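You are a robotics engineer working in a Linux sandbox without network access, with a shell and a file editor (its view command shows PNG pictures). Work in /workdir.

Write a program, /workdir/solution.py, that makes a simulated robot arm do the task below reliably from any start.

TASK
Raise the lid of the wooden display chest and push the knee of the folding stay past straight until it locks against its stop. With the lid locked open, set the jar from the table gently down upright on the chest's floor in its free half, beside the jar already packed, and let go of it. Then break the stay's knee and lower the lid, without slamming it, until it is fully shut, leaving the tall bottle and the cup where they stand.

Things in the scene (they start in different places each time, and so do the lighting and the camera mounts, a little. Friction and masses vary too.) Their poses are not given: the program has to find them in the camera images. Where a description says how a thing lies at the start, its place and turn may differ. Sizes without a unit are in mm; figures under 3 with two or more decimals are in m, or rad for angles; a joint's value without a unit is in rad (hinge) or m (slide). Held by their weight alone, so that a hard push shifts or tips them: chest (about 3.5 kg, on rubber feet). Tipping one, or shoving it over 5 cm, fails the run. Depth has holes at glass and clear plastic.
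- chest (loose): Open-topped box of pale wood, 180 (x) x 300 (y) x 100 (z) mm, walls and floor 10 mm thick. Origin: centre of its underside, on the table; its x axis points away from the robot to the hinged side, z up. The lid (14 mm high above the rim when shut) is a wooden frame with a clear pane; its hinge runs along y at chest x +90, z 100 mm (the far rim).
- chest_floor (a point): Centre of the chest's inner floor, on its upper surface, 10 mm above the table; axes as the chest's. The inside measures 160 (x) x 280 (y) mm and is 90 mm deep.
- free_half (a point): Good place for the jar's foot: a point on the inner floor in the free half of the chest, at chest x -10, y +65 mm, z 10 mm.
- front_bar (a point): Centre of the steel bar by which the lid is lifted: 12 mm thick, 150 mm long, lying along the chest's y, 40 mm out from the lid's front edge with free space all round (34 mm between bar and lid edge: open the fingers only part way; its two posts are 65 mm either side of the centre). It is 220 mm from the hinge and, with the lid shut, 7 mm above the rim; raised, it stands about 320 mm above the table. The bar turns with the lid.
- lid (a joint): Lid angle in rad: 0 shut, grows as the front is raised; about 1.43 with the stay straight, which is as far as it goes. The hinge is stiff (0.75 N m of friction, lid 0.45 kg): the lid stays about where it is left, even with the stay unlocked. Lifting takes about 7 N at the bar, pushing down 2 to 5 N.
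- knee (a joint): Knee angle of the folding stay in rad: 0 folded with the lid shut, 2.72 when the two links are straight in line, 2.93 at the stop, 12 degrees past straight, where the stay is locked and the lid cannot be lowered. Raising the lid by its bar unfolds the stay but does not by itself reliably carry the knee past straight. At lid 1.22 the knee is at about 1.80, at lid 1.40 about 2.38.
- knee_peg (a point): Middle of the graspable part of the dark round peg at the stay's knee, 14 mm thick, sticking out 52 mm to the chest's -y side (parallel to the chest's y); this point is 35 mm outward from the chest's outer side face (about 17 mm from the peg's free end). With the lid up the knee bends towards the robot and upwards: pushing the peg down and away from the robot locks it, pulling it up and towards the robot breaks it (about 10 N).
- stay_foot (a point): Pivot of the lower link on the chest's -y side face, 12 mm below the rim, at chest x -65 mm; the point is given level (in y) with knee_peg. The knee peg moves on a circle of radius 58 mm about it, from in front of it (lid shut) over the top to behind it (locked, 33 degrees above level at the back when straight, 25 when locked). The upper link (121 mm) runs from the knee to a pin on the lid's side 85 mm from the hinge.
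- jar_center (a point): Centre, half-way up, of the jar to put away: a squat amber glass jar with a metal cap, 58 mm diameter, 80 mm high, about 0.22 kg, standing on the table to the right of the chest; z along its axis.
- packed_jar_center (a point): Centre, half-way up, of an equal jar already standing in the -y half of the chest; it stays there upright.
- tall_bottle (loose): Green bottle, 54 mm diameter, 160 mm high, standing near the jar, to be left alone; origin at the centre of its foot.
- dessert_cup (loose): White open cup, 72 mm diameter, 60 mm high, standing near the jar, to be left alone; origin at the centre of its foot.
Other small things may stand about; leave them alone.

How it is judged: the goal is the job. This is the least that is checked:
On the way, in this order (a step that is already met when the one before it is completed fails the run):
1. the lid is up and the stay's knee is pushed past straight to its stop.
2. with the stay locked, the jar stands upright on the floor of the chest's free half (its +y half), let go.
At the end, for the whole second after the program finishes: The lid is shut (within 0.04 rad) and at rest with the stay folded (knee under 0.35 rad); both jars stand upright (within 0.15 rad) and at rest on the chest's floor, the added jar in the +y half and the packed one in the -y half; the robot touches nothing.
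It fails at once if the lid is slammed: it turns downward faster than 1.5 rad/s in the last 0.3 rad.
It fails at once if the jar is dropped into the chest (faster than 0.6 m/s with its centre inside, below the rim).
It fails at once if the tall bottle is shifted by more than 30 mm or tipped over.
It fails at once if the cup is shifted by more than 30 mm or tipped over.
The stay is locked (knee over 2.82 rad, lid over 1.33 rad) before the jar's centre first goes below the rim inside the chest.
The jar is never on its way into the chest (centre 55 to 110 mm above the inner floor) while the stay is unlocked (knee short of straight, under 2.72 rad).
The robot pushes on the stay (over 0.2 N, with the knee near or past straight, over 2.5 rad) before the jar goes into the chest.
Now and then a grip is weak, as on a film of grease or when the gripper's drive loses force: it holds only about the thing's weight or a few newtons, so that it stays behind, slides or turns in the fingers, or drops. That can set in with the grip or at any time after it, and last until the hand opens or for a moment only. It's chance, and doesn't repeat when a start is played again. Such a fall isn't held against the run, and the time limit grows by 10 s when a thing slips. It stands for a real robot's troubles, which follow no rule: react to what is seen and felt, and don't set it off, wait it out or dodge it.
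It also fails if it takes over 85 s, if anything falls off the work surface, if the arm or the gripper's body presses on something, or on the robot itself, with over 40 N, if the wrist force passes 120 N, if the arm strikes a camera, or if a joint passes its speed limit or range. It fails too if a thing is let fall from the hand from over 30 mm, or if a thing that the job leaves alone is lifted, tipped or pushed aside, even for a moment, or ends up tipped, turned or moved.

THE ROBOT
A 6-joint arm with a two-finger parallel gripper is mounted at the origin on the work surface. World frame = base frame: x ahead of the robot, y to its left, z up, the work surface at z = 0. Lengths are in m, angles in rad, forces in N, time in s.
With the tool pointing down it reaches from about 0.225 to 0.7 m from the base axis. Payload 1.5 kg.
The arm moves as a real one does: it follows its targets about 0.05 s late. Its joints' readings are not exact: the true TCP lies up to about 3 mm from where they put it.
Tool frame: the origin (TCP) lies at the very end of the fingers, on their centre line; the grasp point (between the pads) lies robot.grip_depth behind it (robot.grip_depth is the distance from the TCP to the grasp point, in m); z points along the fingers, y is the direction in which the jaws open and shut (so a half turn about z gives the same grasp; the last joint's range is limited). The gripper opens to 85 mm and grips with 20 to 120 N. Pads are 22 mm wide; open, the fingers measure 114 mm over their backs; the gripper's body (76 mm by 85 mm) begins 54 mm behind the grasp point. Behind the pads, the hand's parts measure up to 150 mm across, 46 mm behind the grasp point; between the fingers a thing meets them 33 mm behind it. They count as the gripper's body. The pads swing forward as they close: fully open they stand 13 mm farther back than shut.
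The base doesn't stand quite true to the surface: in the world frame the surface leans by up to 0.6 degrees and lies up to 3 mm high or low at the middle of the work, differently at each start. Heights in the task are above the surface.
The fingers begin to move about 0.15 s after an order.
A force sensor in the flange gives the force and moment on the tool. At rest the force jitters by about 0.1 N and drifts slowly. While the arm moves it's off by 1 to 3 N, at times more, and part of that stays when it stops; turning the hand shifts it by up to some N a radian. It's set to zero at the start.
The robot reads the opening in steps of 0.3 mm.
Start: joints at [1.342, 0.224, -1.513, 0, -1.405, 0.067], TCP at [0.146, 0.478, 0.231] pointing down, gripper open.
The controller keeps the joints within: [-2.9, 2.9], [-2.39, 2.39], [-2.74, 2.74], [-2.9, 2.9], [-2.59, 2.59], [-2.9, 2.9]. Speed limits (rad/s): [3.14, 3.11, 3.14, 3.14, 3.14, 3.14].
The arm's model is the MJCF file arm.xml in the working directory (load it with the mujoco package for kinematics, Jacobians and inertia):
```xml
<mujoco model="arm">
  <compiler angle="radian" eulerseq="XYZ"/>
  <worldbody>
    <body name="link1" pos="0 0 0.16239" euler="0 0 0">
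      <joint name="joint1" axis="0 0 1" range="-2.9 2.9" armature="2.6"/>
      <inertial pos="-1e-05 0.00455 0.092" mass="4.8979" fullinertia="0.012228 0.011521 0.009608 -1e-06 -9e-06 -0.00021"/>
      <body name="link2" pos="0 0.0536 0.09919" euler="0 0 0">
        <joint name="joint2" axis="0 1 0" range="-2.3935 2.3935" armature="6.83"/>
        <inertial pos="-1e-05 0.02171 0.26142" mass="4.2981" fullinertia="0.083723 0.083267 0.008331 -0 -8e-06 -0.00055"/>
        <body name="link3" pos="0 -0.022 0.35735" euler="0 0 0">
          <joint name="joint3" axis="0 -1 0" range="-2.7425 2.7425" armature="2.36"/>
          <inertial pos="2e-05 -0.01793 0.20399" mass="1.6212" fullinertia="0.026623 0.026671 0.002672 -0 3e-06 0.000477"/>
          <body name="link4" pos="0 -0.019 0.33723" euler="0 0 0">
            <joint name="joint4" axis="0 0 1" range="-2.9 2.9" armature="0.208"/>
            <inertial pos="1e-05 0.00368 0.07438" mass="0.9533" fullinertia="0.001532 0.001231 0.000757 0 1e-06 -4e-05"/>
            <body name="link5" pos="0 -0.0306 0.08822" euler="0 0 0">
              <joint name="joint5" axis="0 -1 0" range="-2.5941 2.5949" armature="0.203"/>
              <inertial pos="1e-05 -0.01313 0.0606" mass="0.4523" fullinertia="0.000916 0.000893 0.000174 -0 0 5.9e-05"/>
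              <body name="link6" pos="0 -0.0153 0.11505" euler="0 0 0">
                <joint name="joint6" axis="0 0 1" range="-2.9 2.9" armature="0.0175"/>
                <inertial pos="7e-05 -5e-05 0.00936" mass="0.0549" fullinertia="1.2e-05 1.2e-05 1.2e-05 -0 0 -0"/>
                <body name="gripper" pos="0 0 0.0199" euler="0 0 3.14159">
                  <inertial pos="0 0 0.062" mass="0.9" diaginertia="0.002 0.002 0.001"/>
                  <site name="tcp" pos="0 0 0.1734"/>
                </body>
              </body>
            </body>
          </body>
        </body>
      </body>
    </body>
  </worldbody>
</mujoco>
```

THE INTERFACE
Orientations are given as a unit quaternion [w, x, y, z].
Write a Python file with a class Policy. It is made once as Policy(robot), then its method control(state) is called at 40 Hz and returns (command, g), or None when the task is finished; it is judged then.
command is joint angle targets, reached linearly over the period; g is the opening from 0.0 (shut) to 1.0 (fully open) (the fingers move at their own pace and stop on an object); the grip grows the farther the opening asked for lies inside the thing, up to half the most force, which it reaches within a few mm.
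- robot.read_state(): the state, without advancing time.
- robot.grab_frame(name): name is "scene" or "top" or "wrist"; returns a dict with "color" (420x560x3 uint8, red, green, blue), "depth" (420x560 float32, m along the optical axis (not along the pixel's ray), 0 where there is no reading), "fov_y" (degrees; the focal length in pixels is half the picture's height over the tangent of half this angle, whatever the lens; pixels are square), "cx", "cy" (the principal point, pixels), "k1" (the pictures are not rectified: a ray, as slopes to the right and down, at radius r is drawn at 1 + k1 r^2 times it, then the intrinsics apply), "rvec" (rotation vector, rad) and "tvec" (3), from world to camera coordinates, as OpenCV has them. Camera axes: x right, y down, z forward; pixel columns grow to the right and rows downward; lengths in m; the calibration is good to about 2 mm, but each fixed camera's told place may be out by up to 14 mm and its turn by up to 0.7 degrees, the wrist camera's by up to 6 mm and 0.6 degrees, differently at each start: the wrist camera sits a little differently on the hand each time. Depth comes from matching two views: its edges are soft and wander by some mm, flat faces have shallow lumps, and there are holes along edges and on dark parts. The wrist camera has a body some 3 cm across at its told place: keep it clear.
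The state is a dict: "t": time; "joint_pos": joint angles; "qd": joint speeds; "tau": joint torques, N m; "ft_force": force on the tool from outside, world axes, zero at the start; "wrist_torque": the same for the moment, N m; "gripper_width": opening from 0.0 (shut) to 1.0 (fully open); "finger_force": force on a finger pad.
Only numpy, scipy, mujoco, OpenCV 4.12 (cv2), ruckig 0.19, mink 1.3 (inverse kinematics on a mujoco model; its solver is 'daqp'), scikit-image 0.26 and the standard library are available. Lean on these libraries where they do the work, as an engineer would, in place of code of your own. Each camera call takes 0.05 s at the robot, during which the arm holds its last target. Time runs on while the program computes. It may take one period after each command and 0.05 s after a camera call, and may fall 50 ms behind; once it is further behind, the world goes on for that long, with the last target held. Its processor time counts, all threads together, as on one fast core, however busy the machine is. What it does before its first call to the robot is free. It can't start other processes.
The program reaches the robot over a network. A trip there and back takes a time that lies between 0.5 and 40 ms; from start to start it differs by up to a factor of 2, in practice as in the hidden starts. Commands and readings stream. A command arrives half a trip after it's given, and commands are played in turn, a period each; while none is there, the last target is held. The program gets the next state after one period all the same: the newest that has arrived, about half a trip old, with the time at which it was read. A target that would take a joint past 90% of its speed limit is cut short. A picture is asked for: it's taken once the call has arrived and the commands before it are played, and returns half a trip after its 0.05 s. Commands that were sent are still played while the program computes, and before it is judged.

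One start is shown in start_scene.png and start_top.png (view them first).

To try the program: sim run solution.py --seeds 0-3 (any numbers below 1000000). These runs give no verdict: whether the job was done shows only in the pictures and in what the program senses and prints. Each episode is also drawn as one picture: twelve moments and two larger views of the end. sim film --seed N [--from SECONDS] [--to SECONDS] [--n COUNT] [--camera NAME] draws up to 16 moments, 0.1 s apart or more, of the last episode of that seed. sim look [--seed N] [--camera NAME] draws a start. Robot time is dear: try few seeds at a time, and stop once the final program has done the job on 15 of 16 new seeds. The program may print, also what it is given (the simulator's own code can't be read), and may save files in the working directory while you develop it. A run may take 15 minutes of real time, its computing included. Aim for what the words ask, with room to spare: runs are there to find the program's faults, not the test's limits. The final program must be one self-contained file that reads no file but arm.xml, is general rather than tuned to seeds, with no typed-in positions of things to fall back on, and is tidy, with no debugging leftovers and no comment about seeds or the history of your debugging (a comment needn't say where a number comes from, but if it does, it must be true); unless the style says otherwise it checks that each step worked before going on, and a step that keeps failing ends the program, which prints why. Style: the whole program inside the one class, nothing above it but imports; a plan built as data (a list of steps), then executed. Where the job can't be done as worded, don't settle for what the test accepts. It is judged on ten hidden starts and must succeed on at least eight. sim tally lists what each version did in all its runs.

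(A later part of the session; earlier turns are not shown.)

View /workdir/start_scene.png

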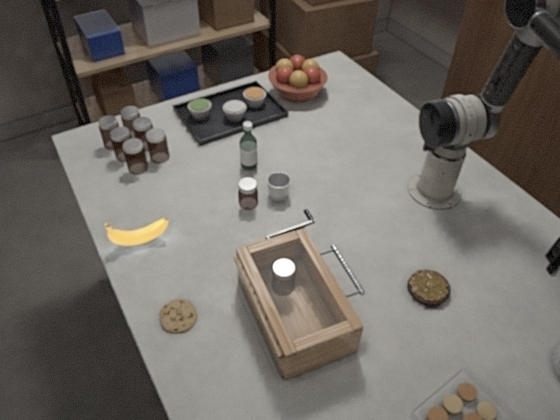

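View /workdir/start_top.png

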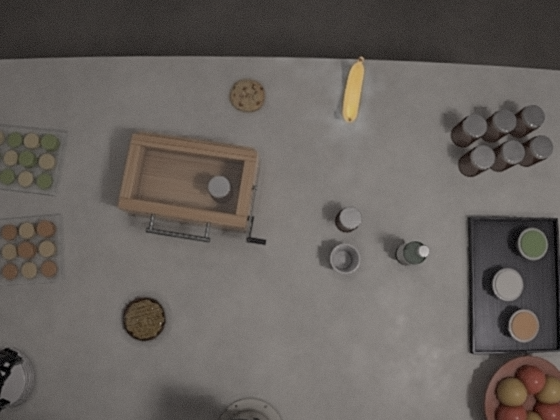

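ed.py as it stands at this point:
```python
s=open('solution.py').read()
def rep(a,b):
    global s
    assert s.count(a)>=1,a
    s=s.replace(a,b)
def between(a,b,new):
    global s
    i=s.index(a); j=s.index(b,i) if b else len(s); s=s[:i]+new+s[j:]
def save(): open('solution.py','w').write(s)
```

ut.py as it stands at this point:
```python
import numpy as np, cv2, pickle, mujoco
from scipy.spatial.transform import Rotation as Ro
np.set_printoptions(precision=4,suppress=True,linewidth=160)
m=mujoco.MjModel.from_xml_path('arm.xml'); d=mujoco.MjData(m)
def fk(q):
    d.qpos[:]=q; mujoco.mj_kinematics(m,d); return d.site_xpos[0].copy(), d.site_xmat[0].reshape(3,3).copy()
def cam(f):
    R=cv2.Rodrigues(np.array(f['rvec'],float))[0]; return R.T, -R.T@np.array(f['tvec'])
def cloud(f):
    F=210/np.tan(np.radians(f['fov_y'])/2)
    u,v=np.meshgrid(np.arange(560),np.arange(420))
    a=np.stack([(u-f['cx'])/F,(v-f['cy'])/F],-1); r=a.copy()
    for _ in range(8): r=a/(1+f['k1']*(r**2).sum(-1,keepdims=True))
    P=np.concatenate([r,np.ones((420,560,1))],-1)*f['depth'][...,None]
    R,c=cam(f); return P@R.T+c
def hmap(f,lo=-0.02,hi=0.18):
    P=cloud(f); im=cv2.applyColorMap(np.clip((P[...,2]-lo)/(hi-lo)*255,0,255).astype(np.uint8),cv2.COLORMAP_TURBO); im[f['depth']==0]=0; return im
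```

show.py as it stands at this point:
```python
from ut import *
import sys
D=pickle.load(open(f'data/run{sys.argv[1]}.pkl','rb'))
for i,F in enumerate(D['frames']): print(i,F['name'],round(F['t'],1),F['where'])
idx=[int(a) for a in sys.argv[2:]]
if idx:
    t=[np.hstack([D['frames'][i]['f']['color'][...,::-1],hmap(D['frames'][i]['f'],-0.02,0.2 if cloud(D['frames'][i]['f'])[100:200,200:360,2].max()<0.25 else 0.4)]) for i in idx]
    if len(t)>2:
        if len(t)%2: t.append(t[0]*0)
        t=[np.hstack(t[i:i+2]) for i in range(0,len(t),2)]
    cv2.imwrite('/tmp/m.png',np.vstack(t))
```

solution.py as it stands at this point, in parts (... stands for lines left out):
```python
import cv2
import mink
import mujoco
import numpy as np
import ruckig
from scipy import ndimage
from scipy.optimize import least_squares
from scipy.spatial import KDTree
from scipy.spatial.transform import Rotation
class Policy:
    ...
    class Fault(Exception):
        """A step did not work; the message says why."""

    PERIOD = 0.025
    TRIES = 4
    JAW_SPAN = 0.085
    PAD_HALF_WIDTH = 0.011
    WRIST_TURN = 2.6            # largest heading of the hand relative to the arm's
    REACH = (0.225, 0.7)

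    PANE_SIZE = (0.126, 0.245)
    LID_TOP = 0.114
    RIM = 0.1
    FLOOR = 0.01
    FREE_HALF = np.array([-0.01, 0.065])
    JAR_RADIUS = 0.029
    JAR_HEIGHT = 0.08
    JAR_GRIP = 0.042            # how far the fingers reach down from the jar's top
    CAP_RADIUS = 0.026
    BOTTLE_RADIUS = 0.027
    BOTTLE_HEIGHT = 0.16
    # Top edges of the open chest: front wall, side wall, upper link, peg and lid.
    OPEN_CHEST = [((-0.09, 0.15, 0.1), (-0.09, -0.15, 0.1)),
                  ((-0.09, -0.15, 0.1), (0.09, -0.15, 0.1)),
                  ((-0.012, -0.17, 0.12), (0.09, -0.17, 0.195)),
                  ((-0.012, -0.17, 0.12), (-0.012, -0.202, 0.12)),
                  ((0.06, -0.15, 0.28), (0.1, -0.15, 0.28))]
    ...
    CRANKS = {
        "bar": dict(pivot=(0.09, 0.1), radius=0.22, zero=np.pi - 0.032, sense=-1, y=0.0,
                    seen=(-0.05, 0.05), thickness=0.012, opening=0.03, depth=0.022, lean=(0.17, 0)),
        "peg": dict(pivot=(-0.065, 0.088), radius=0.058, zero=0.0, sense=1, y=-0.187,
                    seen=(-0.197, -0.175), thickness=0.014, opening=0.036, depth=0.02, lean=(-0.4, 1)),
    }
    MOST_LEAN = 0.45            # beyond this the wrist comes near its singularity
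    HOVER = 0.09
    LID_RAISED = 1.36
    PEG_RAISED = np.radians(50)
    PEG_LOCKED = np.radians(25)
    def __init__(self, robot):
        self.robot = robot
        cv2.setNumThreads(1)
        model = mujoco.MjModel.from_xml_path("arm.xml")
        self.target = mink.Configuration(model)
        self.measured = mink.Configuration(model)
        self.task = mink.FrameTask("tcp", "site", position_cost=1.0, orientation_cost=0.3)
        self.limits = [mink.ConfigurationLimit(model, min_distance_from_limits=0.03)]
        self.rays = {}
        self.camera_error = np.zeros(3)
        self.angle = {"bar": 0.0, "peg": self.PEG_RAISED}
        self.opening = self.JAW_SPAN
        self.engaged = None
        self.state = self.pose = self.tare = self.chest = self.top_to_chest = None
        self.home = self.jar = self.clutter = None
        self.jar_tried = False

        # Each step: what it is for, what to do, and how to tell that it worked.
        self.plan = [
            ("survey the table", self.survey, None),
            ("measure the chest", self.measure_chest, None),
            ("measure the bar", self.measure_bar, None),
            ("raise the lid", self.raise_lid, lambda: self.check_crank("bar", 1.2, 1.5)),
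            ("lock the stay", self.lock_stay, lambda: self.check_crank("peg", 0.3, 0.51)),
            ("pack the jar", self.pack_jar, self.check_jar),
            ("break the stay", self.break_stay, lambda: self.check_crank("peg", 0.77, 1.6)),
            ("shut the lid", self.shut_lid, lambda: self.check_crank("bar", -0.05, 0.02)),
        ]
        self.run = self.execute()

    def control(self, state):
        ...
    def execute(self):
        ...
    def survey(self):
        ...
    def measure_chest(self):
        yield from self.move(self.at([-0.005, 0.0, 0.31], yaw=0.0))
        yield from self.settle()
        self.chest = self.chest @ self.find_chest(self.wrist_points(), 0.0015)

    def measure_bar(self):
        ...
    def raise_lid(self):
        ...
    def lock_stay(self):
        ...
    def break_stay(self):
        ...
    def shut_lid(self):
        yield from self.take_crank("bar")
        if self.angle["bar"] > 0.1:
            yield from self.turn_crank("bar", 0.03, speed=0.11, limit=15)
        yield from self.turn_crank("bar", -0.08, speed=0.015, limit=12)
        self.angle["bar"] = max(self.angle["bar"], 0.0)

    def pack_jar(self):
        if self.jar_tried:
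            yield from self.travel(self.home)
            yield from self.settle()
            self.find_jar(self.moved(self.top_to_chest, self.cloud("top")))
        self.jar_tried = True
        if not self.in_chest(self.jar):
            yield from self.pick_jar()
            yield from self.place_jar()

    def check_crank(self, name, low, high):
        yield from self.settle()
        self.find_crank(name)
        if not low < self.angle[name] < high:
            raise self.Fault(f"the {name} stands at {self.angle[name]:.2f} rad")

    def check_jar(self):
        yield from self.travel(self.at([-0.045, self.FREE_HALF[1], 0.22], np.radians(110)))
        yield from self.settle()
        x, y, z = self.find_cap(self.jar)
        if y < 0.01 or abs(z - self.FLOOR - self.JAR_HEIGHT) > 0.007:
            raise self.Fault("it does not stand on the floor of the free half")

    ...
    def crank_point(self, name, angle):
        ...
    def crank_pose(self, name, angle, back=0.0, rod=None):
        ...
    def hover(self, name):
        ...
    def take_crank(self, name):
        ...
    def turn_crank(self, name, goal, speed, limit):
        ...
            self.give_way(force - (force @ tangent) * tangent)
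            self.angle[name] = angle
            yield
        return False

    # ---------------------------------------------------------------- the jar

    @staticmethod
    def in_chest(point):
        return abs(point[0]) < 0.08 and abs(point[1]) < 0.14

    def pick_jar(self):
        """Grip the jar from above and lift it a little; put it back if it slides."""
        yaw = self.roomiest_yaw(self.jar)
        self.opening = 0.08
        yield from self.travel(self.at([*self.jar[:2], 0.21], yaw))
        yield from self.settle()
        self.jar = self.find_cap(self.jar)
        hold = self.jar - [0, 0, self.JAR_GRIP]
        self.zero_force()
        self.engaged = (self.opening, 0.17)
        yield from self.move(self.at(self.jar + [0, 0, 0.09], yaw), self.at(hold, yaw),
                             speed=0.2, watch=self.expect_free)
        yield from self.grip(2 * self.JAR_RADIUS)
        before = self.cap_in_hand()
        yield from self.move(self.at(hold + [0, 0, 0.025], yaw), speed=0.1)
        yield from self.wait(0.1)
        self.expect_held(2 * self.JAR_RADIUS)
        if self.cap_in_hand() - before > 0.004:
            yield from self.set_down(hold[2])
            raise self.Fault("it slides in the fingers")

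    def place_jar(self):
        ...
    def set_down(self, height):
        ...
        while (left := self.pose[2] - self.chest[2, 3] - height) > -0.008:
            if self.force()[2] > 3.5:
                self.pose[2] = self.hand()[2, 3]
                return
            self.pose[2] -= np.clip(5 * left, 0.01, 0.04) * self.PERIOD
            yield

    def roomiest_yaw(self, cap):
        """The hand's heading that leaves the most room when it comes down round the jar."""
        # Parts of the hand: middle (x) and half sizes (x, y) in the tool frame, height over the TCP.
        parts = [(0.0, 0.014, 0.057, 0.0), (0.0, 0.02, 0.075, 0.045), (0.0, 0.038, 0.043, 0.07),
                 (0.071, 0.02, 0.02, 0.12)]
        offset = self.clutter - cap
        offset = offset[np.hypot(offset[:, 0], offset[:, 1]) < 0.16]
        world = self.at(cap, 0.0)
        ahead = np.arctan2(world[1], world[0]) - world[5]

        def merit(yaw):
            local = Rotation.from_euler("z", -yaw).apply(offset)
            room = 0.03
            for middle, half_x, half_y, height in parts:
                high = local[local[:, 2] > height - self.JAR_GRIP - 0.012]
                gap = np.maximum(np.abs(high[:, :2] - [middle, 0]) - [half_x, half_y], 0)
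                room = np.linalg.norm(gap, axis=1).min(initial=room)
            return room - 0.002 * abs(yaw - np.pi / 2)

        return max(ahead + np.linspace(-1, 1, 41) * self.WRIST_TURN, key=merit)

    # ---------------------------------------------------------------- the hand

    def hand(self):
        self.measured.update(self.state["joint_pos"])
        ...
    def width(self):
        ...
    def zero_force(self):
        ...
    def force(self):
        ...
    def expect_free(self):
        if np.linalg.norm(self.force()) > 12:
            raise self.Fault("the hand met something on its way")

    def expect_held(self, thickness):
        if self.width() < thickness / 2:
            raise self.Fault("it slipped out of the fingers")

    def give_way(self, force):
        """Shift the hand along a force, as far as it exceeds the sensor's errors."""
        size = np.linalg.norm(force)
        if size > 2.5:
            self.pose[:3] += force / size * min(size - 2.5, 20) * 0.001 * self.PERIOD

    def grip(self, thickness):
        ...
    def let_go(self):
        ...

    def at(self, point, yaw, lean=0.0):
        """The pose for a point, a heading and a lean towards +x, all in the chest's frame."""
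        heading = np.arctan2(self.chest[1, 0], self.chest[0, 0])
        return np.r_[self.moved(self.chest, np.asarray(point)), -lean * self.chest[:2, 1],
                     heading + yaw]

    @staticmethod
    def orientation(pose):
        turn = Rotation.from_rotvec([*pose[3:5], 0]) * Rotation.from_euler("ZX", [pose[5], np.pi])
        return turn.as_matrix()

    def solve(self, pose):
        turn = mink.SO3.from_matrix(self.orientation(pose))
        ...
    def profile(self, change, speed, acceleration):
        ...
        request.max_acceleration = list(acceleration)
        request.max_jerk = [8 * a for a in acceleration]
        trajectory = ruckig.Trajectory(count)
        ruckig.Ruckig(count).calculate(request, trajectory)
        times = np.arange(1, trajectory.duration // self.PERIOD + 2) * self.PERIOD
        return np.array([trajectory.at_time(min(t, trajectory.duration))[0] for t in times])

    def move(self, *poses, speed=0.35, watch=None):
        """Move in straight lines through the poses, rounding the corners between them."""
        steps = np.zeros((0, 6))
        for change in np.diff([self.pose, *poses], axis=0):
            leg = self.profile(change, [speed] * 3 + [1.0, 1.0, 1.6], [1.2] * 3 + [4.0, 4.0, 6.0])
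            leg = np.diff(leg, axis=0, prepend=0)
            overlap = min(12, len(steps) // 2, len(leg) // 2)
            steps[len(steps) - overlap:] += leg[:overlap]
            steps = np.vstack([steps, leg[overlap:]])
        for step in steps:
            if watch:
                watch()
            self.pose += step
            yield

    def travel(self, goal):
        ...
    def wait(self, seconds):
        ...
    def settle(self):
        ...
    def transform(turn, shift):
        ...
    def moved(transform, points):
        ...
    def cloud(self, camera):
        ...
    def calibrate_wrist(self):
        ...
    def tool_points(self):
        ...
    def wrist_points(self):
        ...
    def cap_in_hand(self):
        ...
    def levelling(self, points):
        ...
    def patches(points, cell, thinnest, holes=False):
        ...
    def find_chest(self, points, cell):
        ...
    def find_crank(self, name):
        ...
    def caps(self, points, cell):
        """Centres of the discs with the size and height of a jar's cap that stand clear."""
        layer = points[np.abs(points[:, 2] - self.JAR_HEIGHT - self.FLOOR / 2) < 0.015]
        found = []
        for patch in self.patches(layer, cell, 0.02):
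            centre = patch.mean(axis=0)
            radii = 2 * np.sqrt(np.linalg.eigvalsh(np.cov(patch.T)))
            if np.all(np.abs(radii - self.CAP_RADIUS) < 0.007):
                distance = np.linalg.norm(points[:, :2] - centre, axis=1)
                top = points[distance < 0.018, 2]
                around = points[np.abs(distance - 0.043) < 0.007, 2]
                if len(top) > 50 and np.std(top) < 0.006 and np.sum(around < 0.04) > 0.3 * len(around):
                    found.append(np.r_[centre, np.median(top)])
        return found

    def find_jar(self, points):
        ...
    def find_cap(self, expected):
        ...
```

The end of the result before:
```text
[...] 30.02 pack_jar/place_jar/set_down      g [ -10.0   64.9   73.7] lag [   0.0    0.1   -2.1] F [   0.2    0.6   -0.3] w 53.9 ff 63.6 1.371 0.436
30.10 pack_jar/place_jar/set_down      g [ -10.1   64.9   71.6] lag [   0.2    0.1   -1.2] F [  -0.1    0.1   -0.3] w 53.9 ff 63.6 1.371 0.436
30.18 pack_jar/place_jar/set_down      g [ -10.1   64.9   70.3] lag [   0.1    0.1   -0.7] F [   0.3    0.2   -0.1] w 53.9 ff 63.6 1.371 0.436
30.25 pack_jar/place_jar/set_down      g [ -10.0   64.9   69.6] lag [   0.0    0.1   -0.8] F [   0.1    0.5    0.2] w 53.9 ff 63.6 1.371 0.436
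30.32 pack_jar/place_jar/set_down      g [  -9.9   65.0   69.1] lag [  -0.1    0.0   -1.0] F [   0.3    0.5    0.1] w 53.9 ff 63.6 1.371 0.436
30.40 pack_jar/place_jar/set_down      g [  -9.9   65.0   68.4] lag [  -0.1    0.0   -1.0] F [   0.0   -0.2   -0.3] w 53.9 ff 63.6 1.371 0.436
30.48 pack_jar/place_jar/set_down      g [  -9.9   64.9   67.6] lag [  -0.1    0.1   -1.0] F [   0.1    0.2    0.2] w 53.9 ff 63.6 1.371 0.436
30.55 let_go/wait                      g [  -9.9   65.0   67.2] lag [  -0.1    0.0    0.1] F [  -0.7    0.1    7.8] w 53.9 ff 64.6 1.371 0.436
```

```bash
cd /workdir; python - <<'E'
from ed import *
between("    def pack_jar","    def check_crank",'''    def pack_jar(self):
        if self.jar is None:
            yield from self.travel(self.home)
            yield from self.settle()
            self.find_jar(self.moved(self.top_to_chest, self.cloud("top")))
        if self.in_chest(self.jar):
            print("The jar has fallen into the free half and stands upright")
            return
        cap = yield from self.grip_jar()
        yield from self.lift_jar(cap)
        yield from self.place_jar(cap)

''')
rep('''        x, y, z = self.find_cap(self.jar)
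''','''        expected, self.jar = self.jar, None
        _, y, z = self.find_cap(expected)
''')
between("    def pick_jar","    def roomiest_yaw",'''    def grip_jar(self):
        """Grip the jar from above; returns where its cap was. Its place is then open to doubt."""
        cap, self.jar = self.jar, None
        yaw = self.roomiest_yaw(cap)
        self.opening = 0.08
        yield from self.travel(self.at([*cap[:2], 0.21], yaw))
        yield from self.settle()
        cap = self.find_cap(cap)
        self.zero_force()
        self.engaged = (self.opening, 0.17)
        yield from self.move(self.at(cap + [0, 0, 0.09], yaw), self.at(cap - [0, 0, self.JAR_GRIP], yaw),
                             speed=0.2, watch=self.expect_free)
        yield from self.grip(2 * self.JAR_RADIUS)
        return cap

    def route(self, cap):
        """The corners of the jar's way round the stay and in over the front wall."""
        return np.array([cap[:2], [-0.15, max(cap[1], -0.24)], [-0.15, self.FREE_HALF[1]], self.FREE_HALF])

    def lift_jar(self, cap):
        """Lift the jar above all that stands along its way; put it back if the grip is weak."""
        route = self.route(cap)
        way = KDTree(np.linspace(route[:-1], route[1:], 30).reshape(-1, 2))
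        passed = way.query(self.clutter[:, :2], distance_upper_bound=0.07)[0] < np.inf
        foot = self.clutter[passed, 2].max(initial=self.RIM) + self.HEADROOM
        seated = self.cap_in_hand()
        try:
            for height in (0.025, foot):
                yield from self.move(self.at_height(height + self.JAR_HANG), speed=0.2, acceleration=0.6,
                                     watch=self.expect_firm)
                yield from self.wait(0.1)
                if self.cap_in_hand() - seated > 0.004:
                    raise self.Fault("it slides in the fingers")
        except self.Fault:
            if self.width() > self.JAR_RADIUS:
                yield from self.set_down(cap)
            raise

    def place_jar(self, cap):
        _, corner, front, inside = self.route(cap)
        over_rim = self.RIM + self.HEADROOM + self.JAR_HANG
        yaw = np.radians(135)       # keeps the camera and the wide side of the hand off the lid
        first = self.at([*corner, 0.0], np.pi / 2)
        first[2] = self.pose[2]
        cap = np.r_[inside, self.FLOOR + self.JAR_HEIGHT]
        yield from self.move(first, self.at([*front, over_rim], yaw), self.at([*inside, over_rim], yaw),
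                             self.at(cap + [0, 0, 0.04 - self.JAR_GRIP], yaw), speed=0.25,
                             acceleration=0.8, watch=lambda: self.expect_held(2 * self.JAR_RADIUS))
        yield from self.set_down(cap)

    def set_down(self, cap):
        """Lower the jar until it is felt to stand, which should bring its cap to this point."""
        standing = self.at_height(cap[2] - self.JAR_GRIP)[2]
        if self.pose[2] > standing + 0.045:
            yield from self.move(self.at_height(cap[2] - self.JAR_GRIP + 0.04), speed=0.2, acceleration=0.6)
        yield from self.settle()
        self.zero_force()
        while self.pose[2] > standing - 0.008 and self.force()[2] < 3.5:
            self.expect_held(2 * self.JAR_RADIUS)
            self.pose[2] -= np.clip(5 * (self.pose[2] - standing), 0.01, 0.04) * self.PERIOD
            yield
        self.pose[2] = self.hand()[2, 3]
        self.jar = cap

''')
rep("    def give_way",'''    def expect_firm(self):
        if self.state["finger_force"] < self.FIRM_GRIP:
            raise self.Fault("the grip has gone weak")

    def give_way''')
rep("    WRIST_TURN","    FIRM_GRIP = 45              # a full grip presses each pad with about 60 N\n    WRIST_TURN")
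rep("    CAP_RADIUS","    JAR_HANG = JAR_HEIGHT - JAR_GRIP\n    HEADROOM = 0.035            # under the carried jar\n    CAP_RADIUS")
rep("        self.jar_tried = False\n","")
rep("    @staticmethod\n    def orientation",'''    def at_height(self, height):
        """The present pose, with the TCP this high above the table."""
        return np.r_[self.pose[:2], self.chest[2, 3] + height, self.pose[3:]]

    @staticmethod
    def orientation''')
rep("speed=0.35, watch=None","speed=0.35, acceleration=1.2, watch=None")
rep("[1.2] * 3 + [4.0","[acceleration] * 3 + [4.0")
rep("self.at([-0.005, 0.0, 0.31], yaw=0.0)","self.at([-0.012, 0.0, 0.35], yaw=0.0)")
save()
import cv2,numpy as np,pickle
I=[pickle.load(open(f'data/run{k}.pkl','rb'))['frames'][2]['f']['color'][...,::-1] for k in (1,2,3,5,9,11)]
cv2.imwrite('/tmp/m.png',np.vstack([np.hstack(I[:3]),np.hstack(I[3:])]))
E
cat > inj.py <<'E'


_Dev = Policy
class Policy(_Dev):
    """Development only: opens the fingers for a moment to imitate a drop."""
    done = False; left = 0
    def control(s, st):
        r = super().control(st)
        if r is None: return r
        if not s.done and s.chest is not None and st['t'] > 1:
            c = s.moved(np.linalg.inv(s.chest), s.pose[:3]); k = s.stack()
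            if COND:
                s.done = True; s.left = TICKS; s.w = st['gripper_width']; print('  INJECT at', round(st['t'],2), np.round(c,3))
        if s.left:
            s.left -= 1; return r[0], s.w + 0.075
        return r
E
cat > goi.sh <<'E'
#!/bin/bash
cd /workdir; cat solution.py devtail.py > dev.py; python - "$2" "$3" <<'P' >> dev.py
import sys; print(open('inj.py').read().replace('COND',sys.argv[1]).replace('TICKS',sys.argv[2]))
P
sim run dev.py --seeds $1 > /tmp/out.txt; cat /tmp/out.txt
awk '/^seed [0-9]+:/{s=$2; sub(":","",s)} /saved data/{system("mv " $2 " data/run" s ".pkl")}' /tmp/out.txt
E
chmod +x goi.sh; ./goi.sh 6,7 "'place_jar' in k and c[1]>-0.17" 6
```

View /tmp/m.png

```text
seed 6: ran (32.32 s)
  peaks (forces smoothed over 0.04 s; joint_speed as a share of its limit): {'wrist_N': 26.99, 'joint_speed': 0.54}
  printed:
      4.2 bar believed 0.000 seen 0.009 off-circle mm [-2.   0.   0.1]
      4.5 bar believed 0.000 seen 0.000 off-circle mm [-0.  0.  0.]
      11.0 bar believed 1.360 seen 1.371 off-circle mm [ 0.3  0.  -1.9]
      12.9 peg believed 0.873 seen 0.977 off-circle mm [-2.2  0.  -3.2]
      18.5 peg believed 0.436 seen 0.405 off-circle mm [0.5 0.  0.2]
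      yaw 95
      20.3 cap [ 0.0121 -0.4844  0.078 ] off mm [-11.   -4.1  -2.9]
      22.5 cap in hand -0.0414
      23.3 cap in hand -0.0414
      24.5 cap in hand -0.0413
      INJECT at 26.18 [-0.15  -0.17   0.173]
    26.7 s: could not pack the jar: it slipped out of the fingers
    30.4 s: could not pack the jar: no upright jar is in sight
    30.6 s: could not pack the jar: no upright jar is in sight
    30.9 s: could not pack the jar: no upright jar is in sight
    Giving up: 4 tries to pack the jar failed, the last as no upright jar is in sight
      saved data/r_72158.pkl chest [0.575 0.096 0.008]
seed 7: ran (30.87 s, 0.07 s of it while the program computed)
  peaks (forces smoothed over 0.04 s; joint_speed as a share of its limit): {'wrist_N': 28.21, 'joint_speed': 0.6}
  printed:
      4.4 bar believed 0.000 seen 0.004 off-circle mm [-0.3  0.   0. ]
      4.7 bar believed 0.000 seen -0.000 off-circle mm [ 0.  0. -0.]
      11.2 bar believed 1.360 seen 1.369 off-circle mm [-0.1  0.   0.5]
      13.1 peg believed 0.873 seen 0.973 off-circle mm [-2.2  0.  -3.2]
      18.4 peg believed 0.436 seen 0.408 off-circle mm [-0.4  0.  -0.2]
      yaw 89
      19.7 cap [-0.1234 -0.3146  0.0773] off mm [-6.2  0.8 -4.8]
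      22.0 cap in hand -0.0425
      22.7 cap in hand -0.0425
      23.9 cap in hand -0.0425
      INJECT at 24.96 [-0.15  -0.17   0.173]
    25.5 s: could not pack the jar: it slipped out of the fingers
    28.9 s: could not pack the jar: no upright jar is in sight
    29.2 s: could not pack the jar: no upright jar is in sight
    29.5 s: could not pack the jar: no upright jar is in sight
    Giving up: 4 tries to pack the jar failed, the last as no upright jar is in sight
      saved data/r_52347.pkl chest [0.594 0.156 0.004]
seed 6 drawn, picture: /workdir/pics/film_15_6.png
seed 7 drawn, picture: /workdir/pics/film_15_7.png
2 run
```

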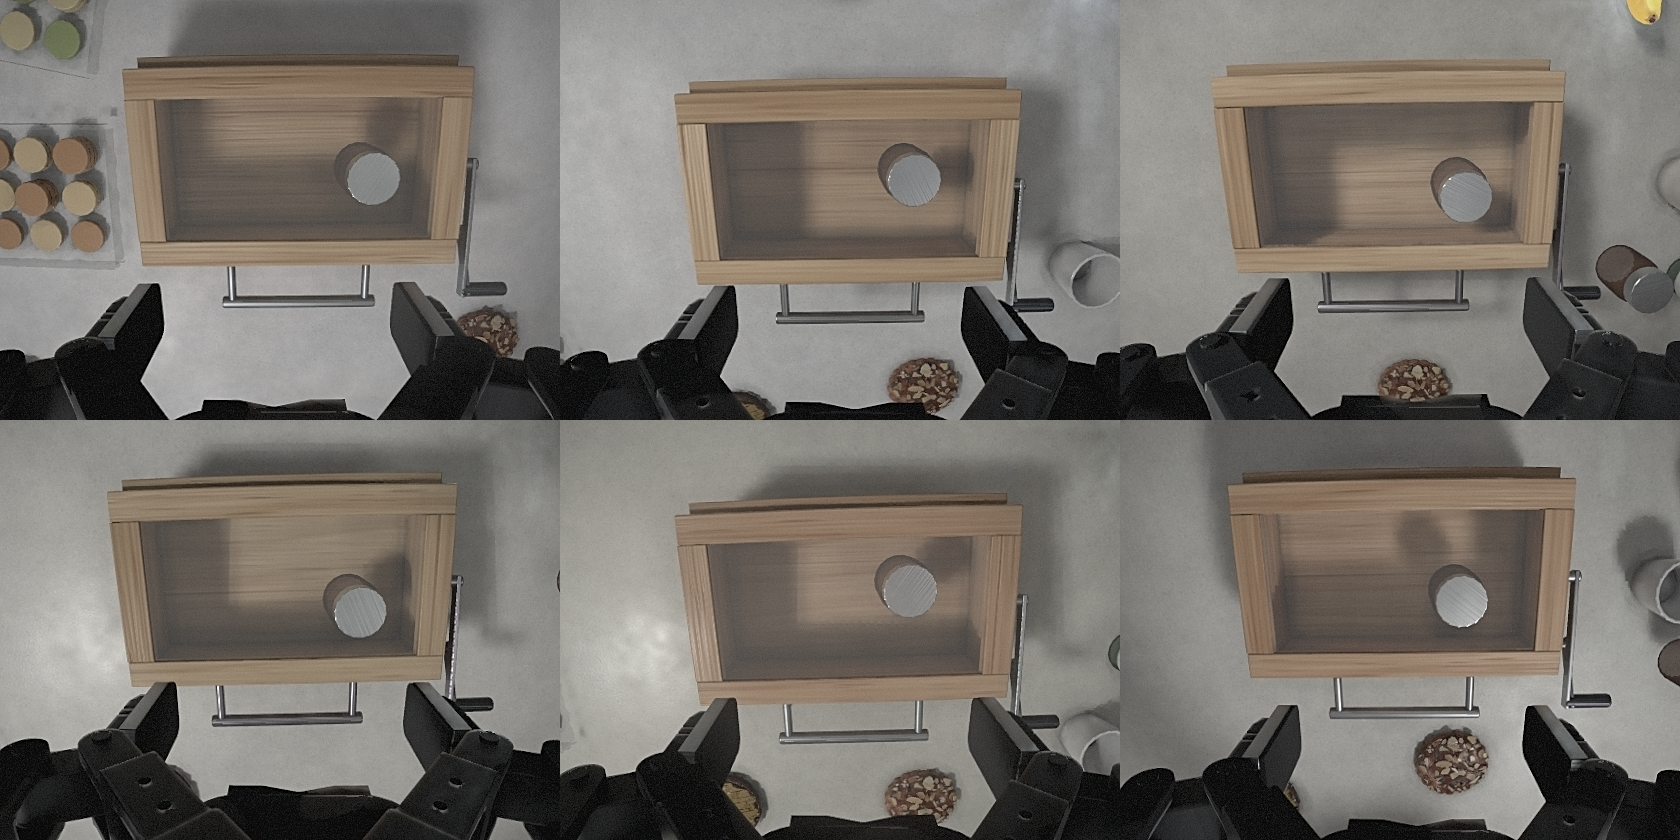

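```bash
cd /workdir; python show.py 6 2 13 14 15 | tail -6; cp /tmp/m.png /tmp/m6.png; python show.py 7 2 13 14 15 >/dev/null; python -c "
import cv2,numpy as np
cv2.imwrite('/tmp/m.png',np.vstack([cv2.imread('/tmp/m6.png'),cv2.imread('/tmp/m.png')]))"; sim film --seed 6 --from 26.2 --to 30 --n 16 --camera scene
```

View /tmp/m.png

View /workdir/pics/part_3_6.png

```text
9 wrist 22.5 pack_jar/lift_jar/cap_in_hand/cap_in_hand/tool_points/cloud
10 wrist 23.3 pack_jar/lift_jar/cap_in_hand/cap_in_hand/tool_points/cloud
11 wrist 24.5 pack_jar/lift_jar/cap_in_hand/cap_in_hand/tool_points/cloud
12 top 30.4 pack_jar/cloud
13 top 30.6 pack_jar/cloud
14 top 30.9 pack_jar/cloud
picture: /workdir/pics/part_3_6.png
Traceback (most recent call last):
  File "/workdir/show.py", line 7, in <module>
    t=[np.hstack([D['frames'][i]['f']['color'][...,::-1],hmap(D['frames'][i]['f'],-0.02,0.2 if cloud(D['frames'][i]['f'])[100:200,200:360,2].max()<0.25 else 0.4)]) for i in idx]
                  ~~~~~~~~~~~^^^
IndexError: list index out of range
Traceback (most recent call last):
  File "/workdir/show.py", line 7, in <module>
    t=[np.hstack([D['frames'][i]['f']['color'][...,::-1],hmap(D['frames'][i]['f'],-0.02,0.2 if cloud(D['frames'][i]['f'])[100:200,200:360,2].max()<0.25 else 0.4)]) for i in idx]
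                  ~~~~~~~~~~~^^^
IndexError: list index out of range
```

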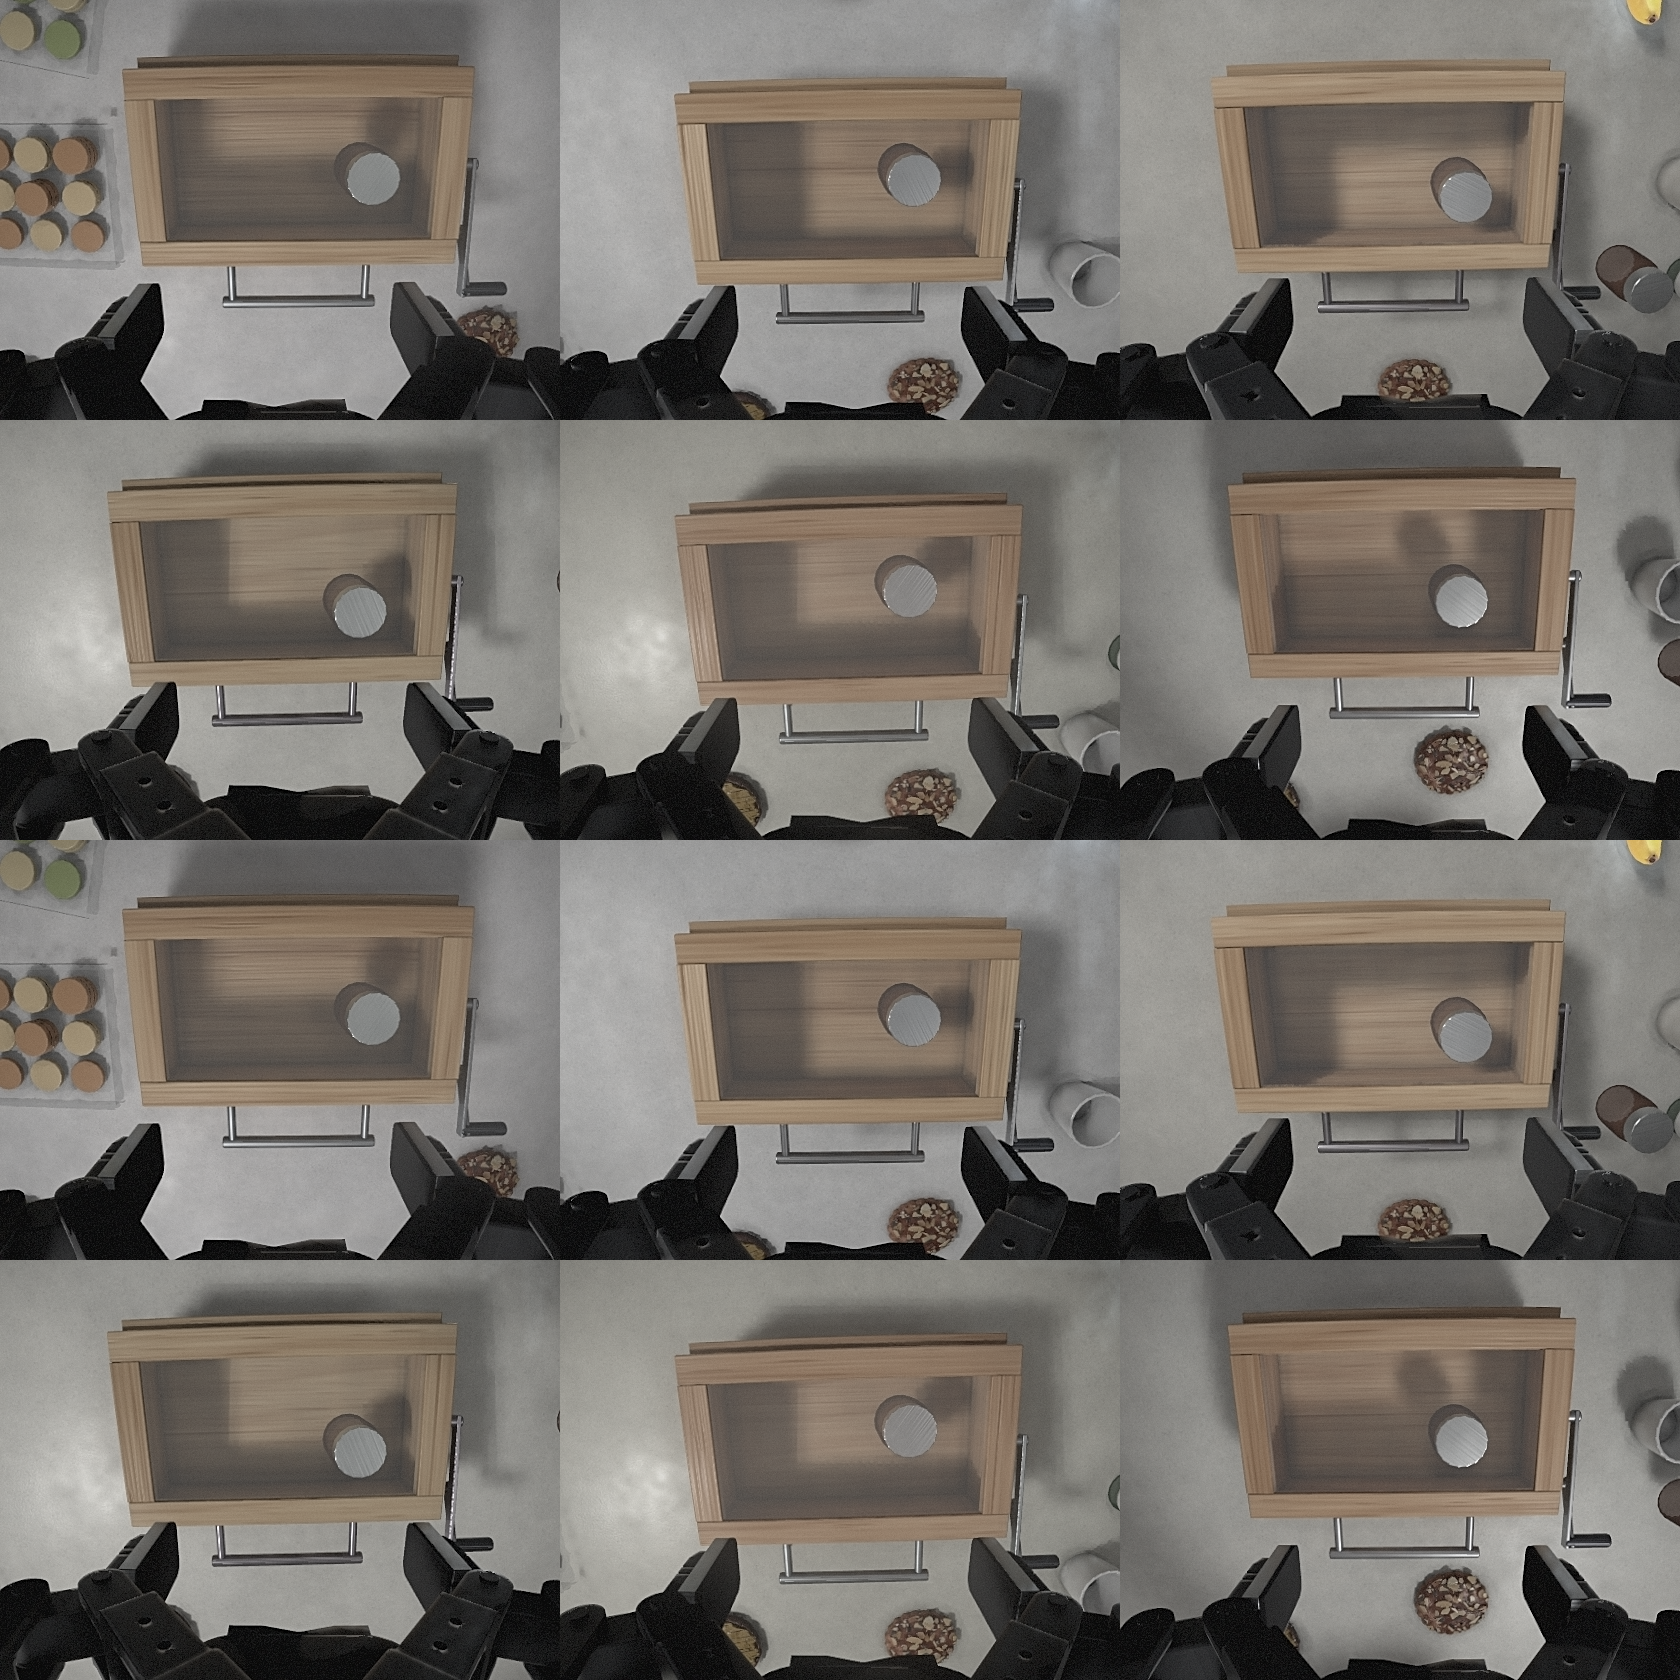

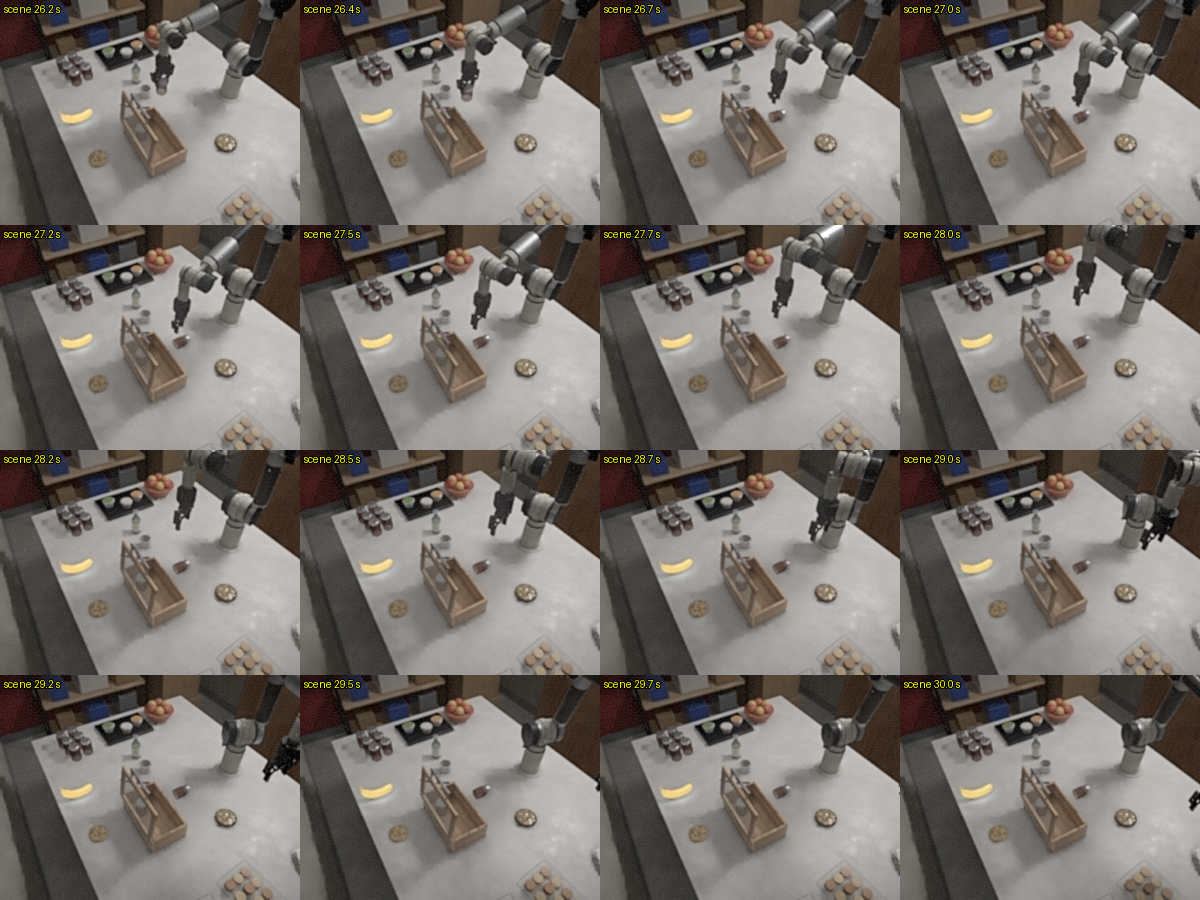

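```bash
cd /workdir; python -c "
from ut import *
R=[]
for k in (6,7):
    D=pickle.load(open(f'data/run{k}.pkl','rb')); f=D['frames'][-1]['f']
    c=lambda a: cv2.resize(a[120:340,80:400],None,fx=2,fy=2,interpolation=0)
    R.append(np.hstack([c(f['color'][...,::-1]),c(hmap(f,-0.02,0.12)),cv2.resize(D['frames'][2]['f']['color'][...,::-1],(587,440))]))
cv2.imwrite('/tmp/m.png',np.vstack(R))"
```

View /tmp/m.png

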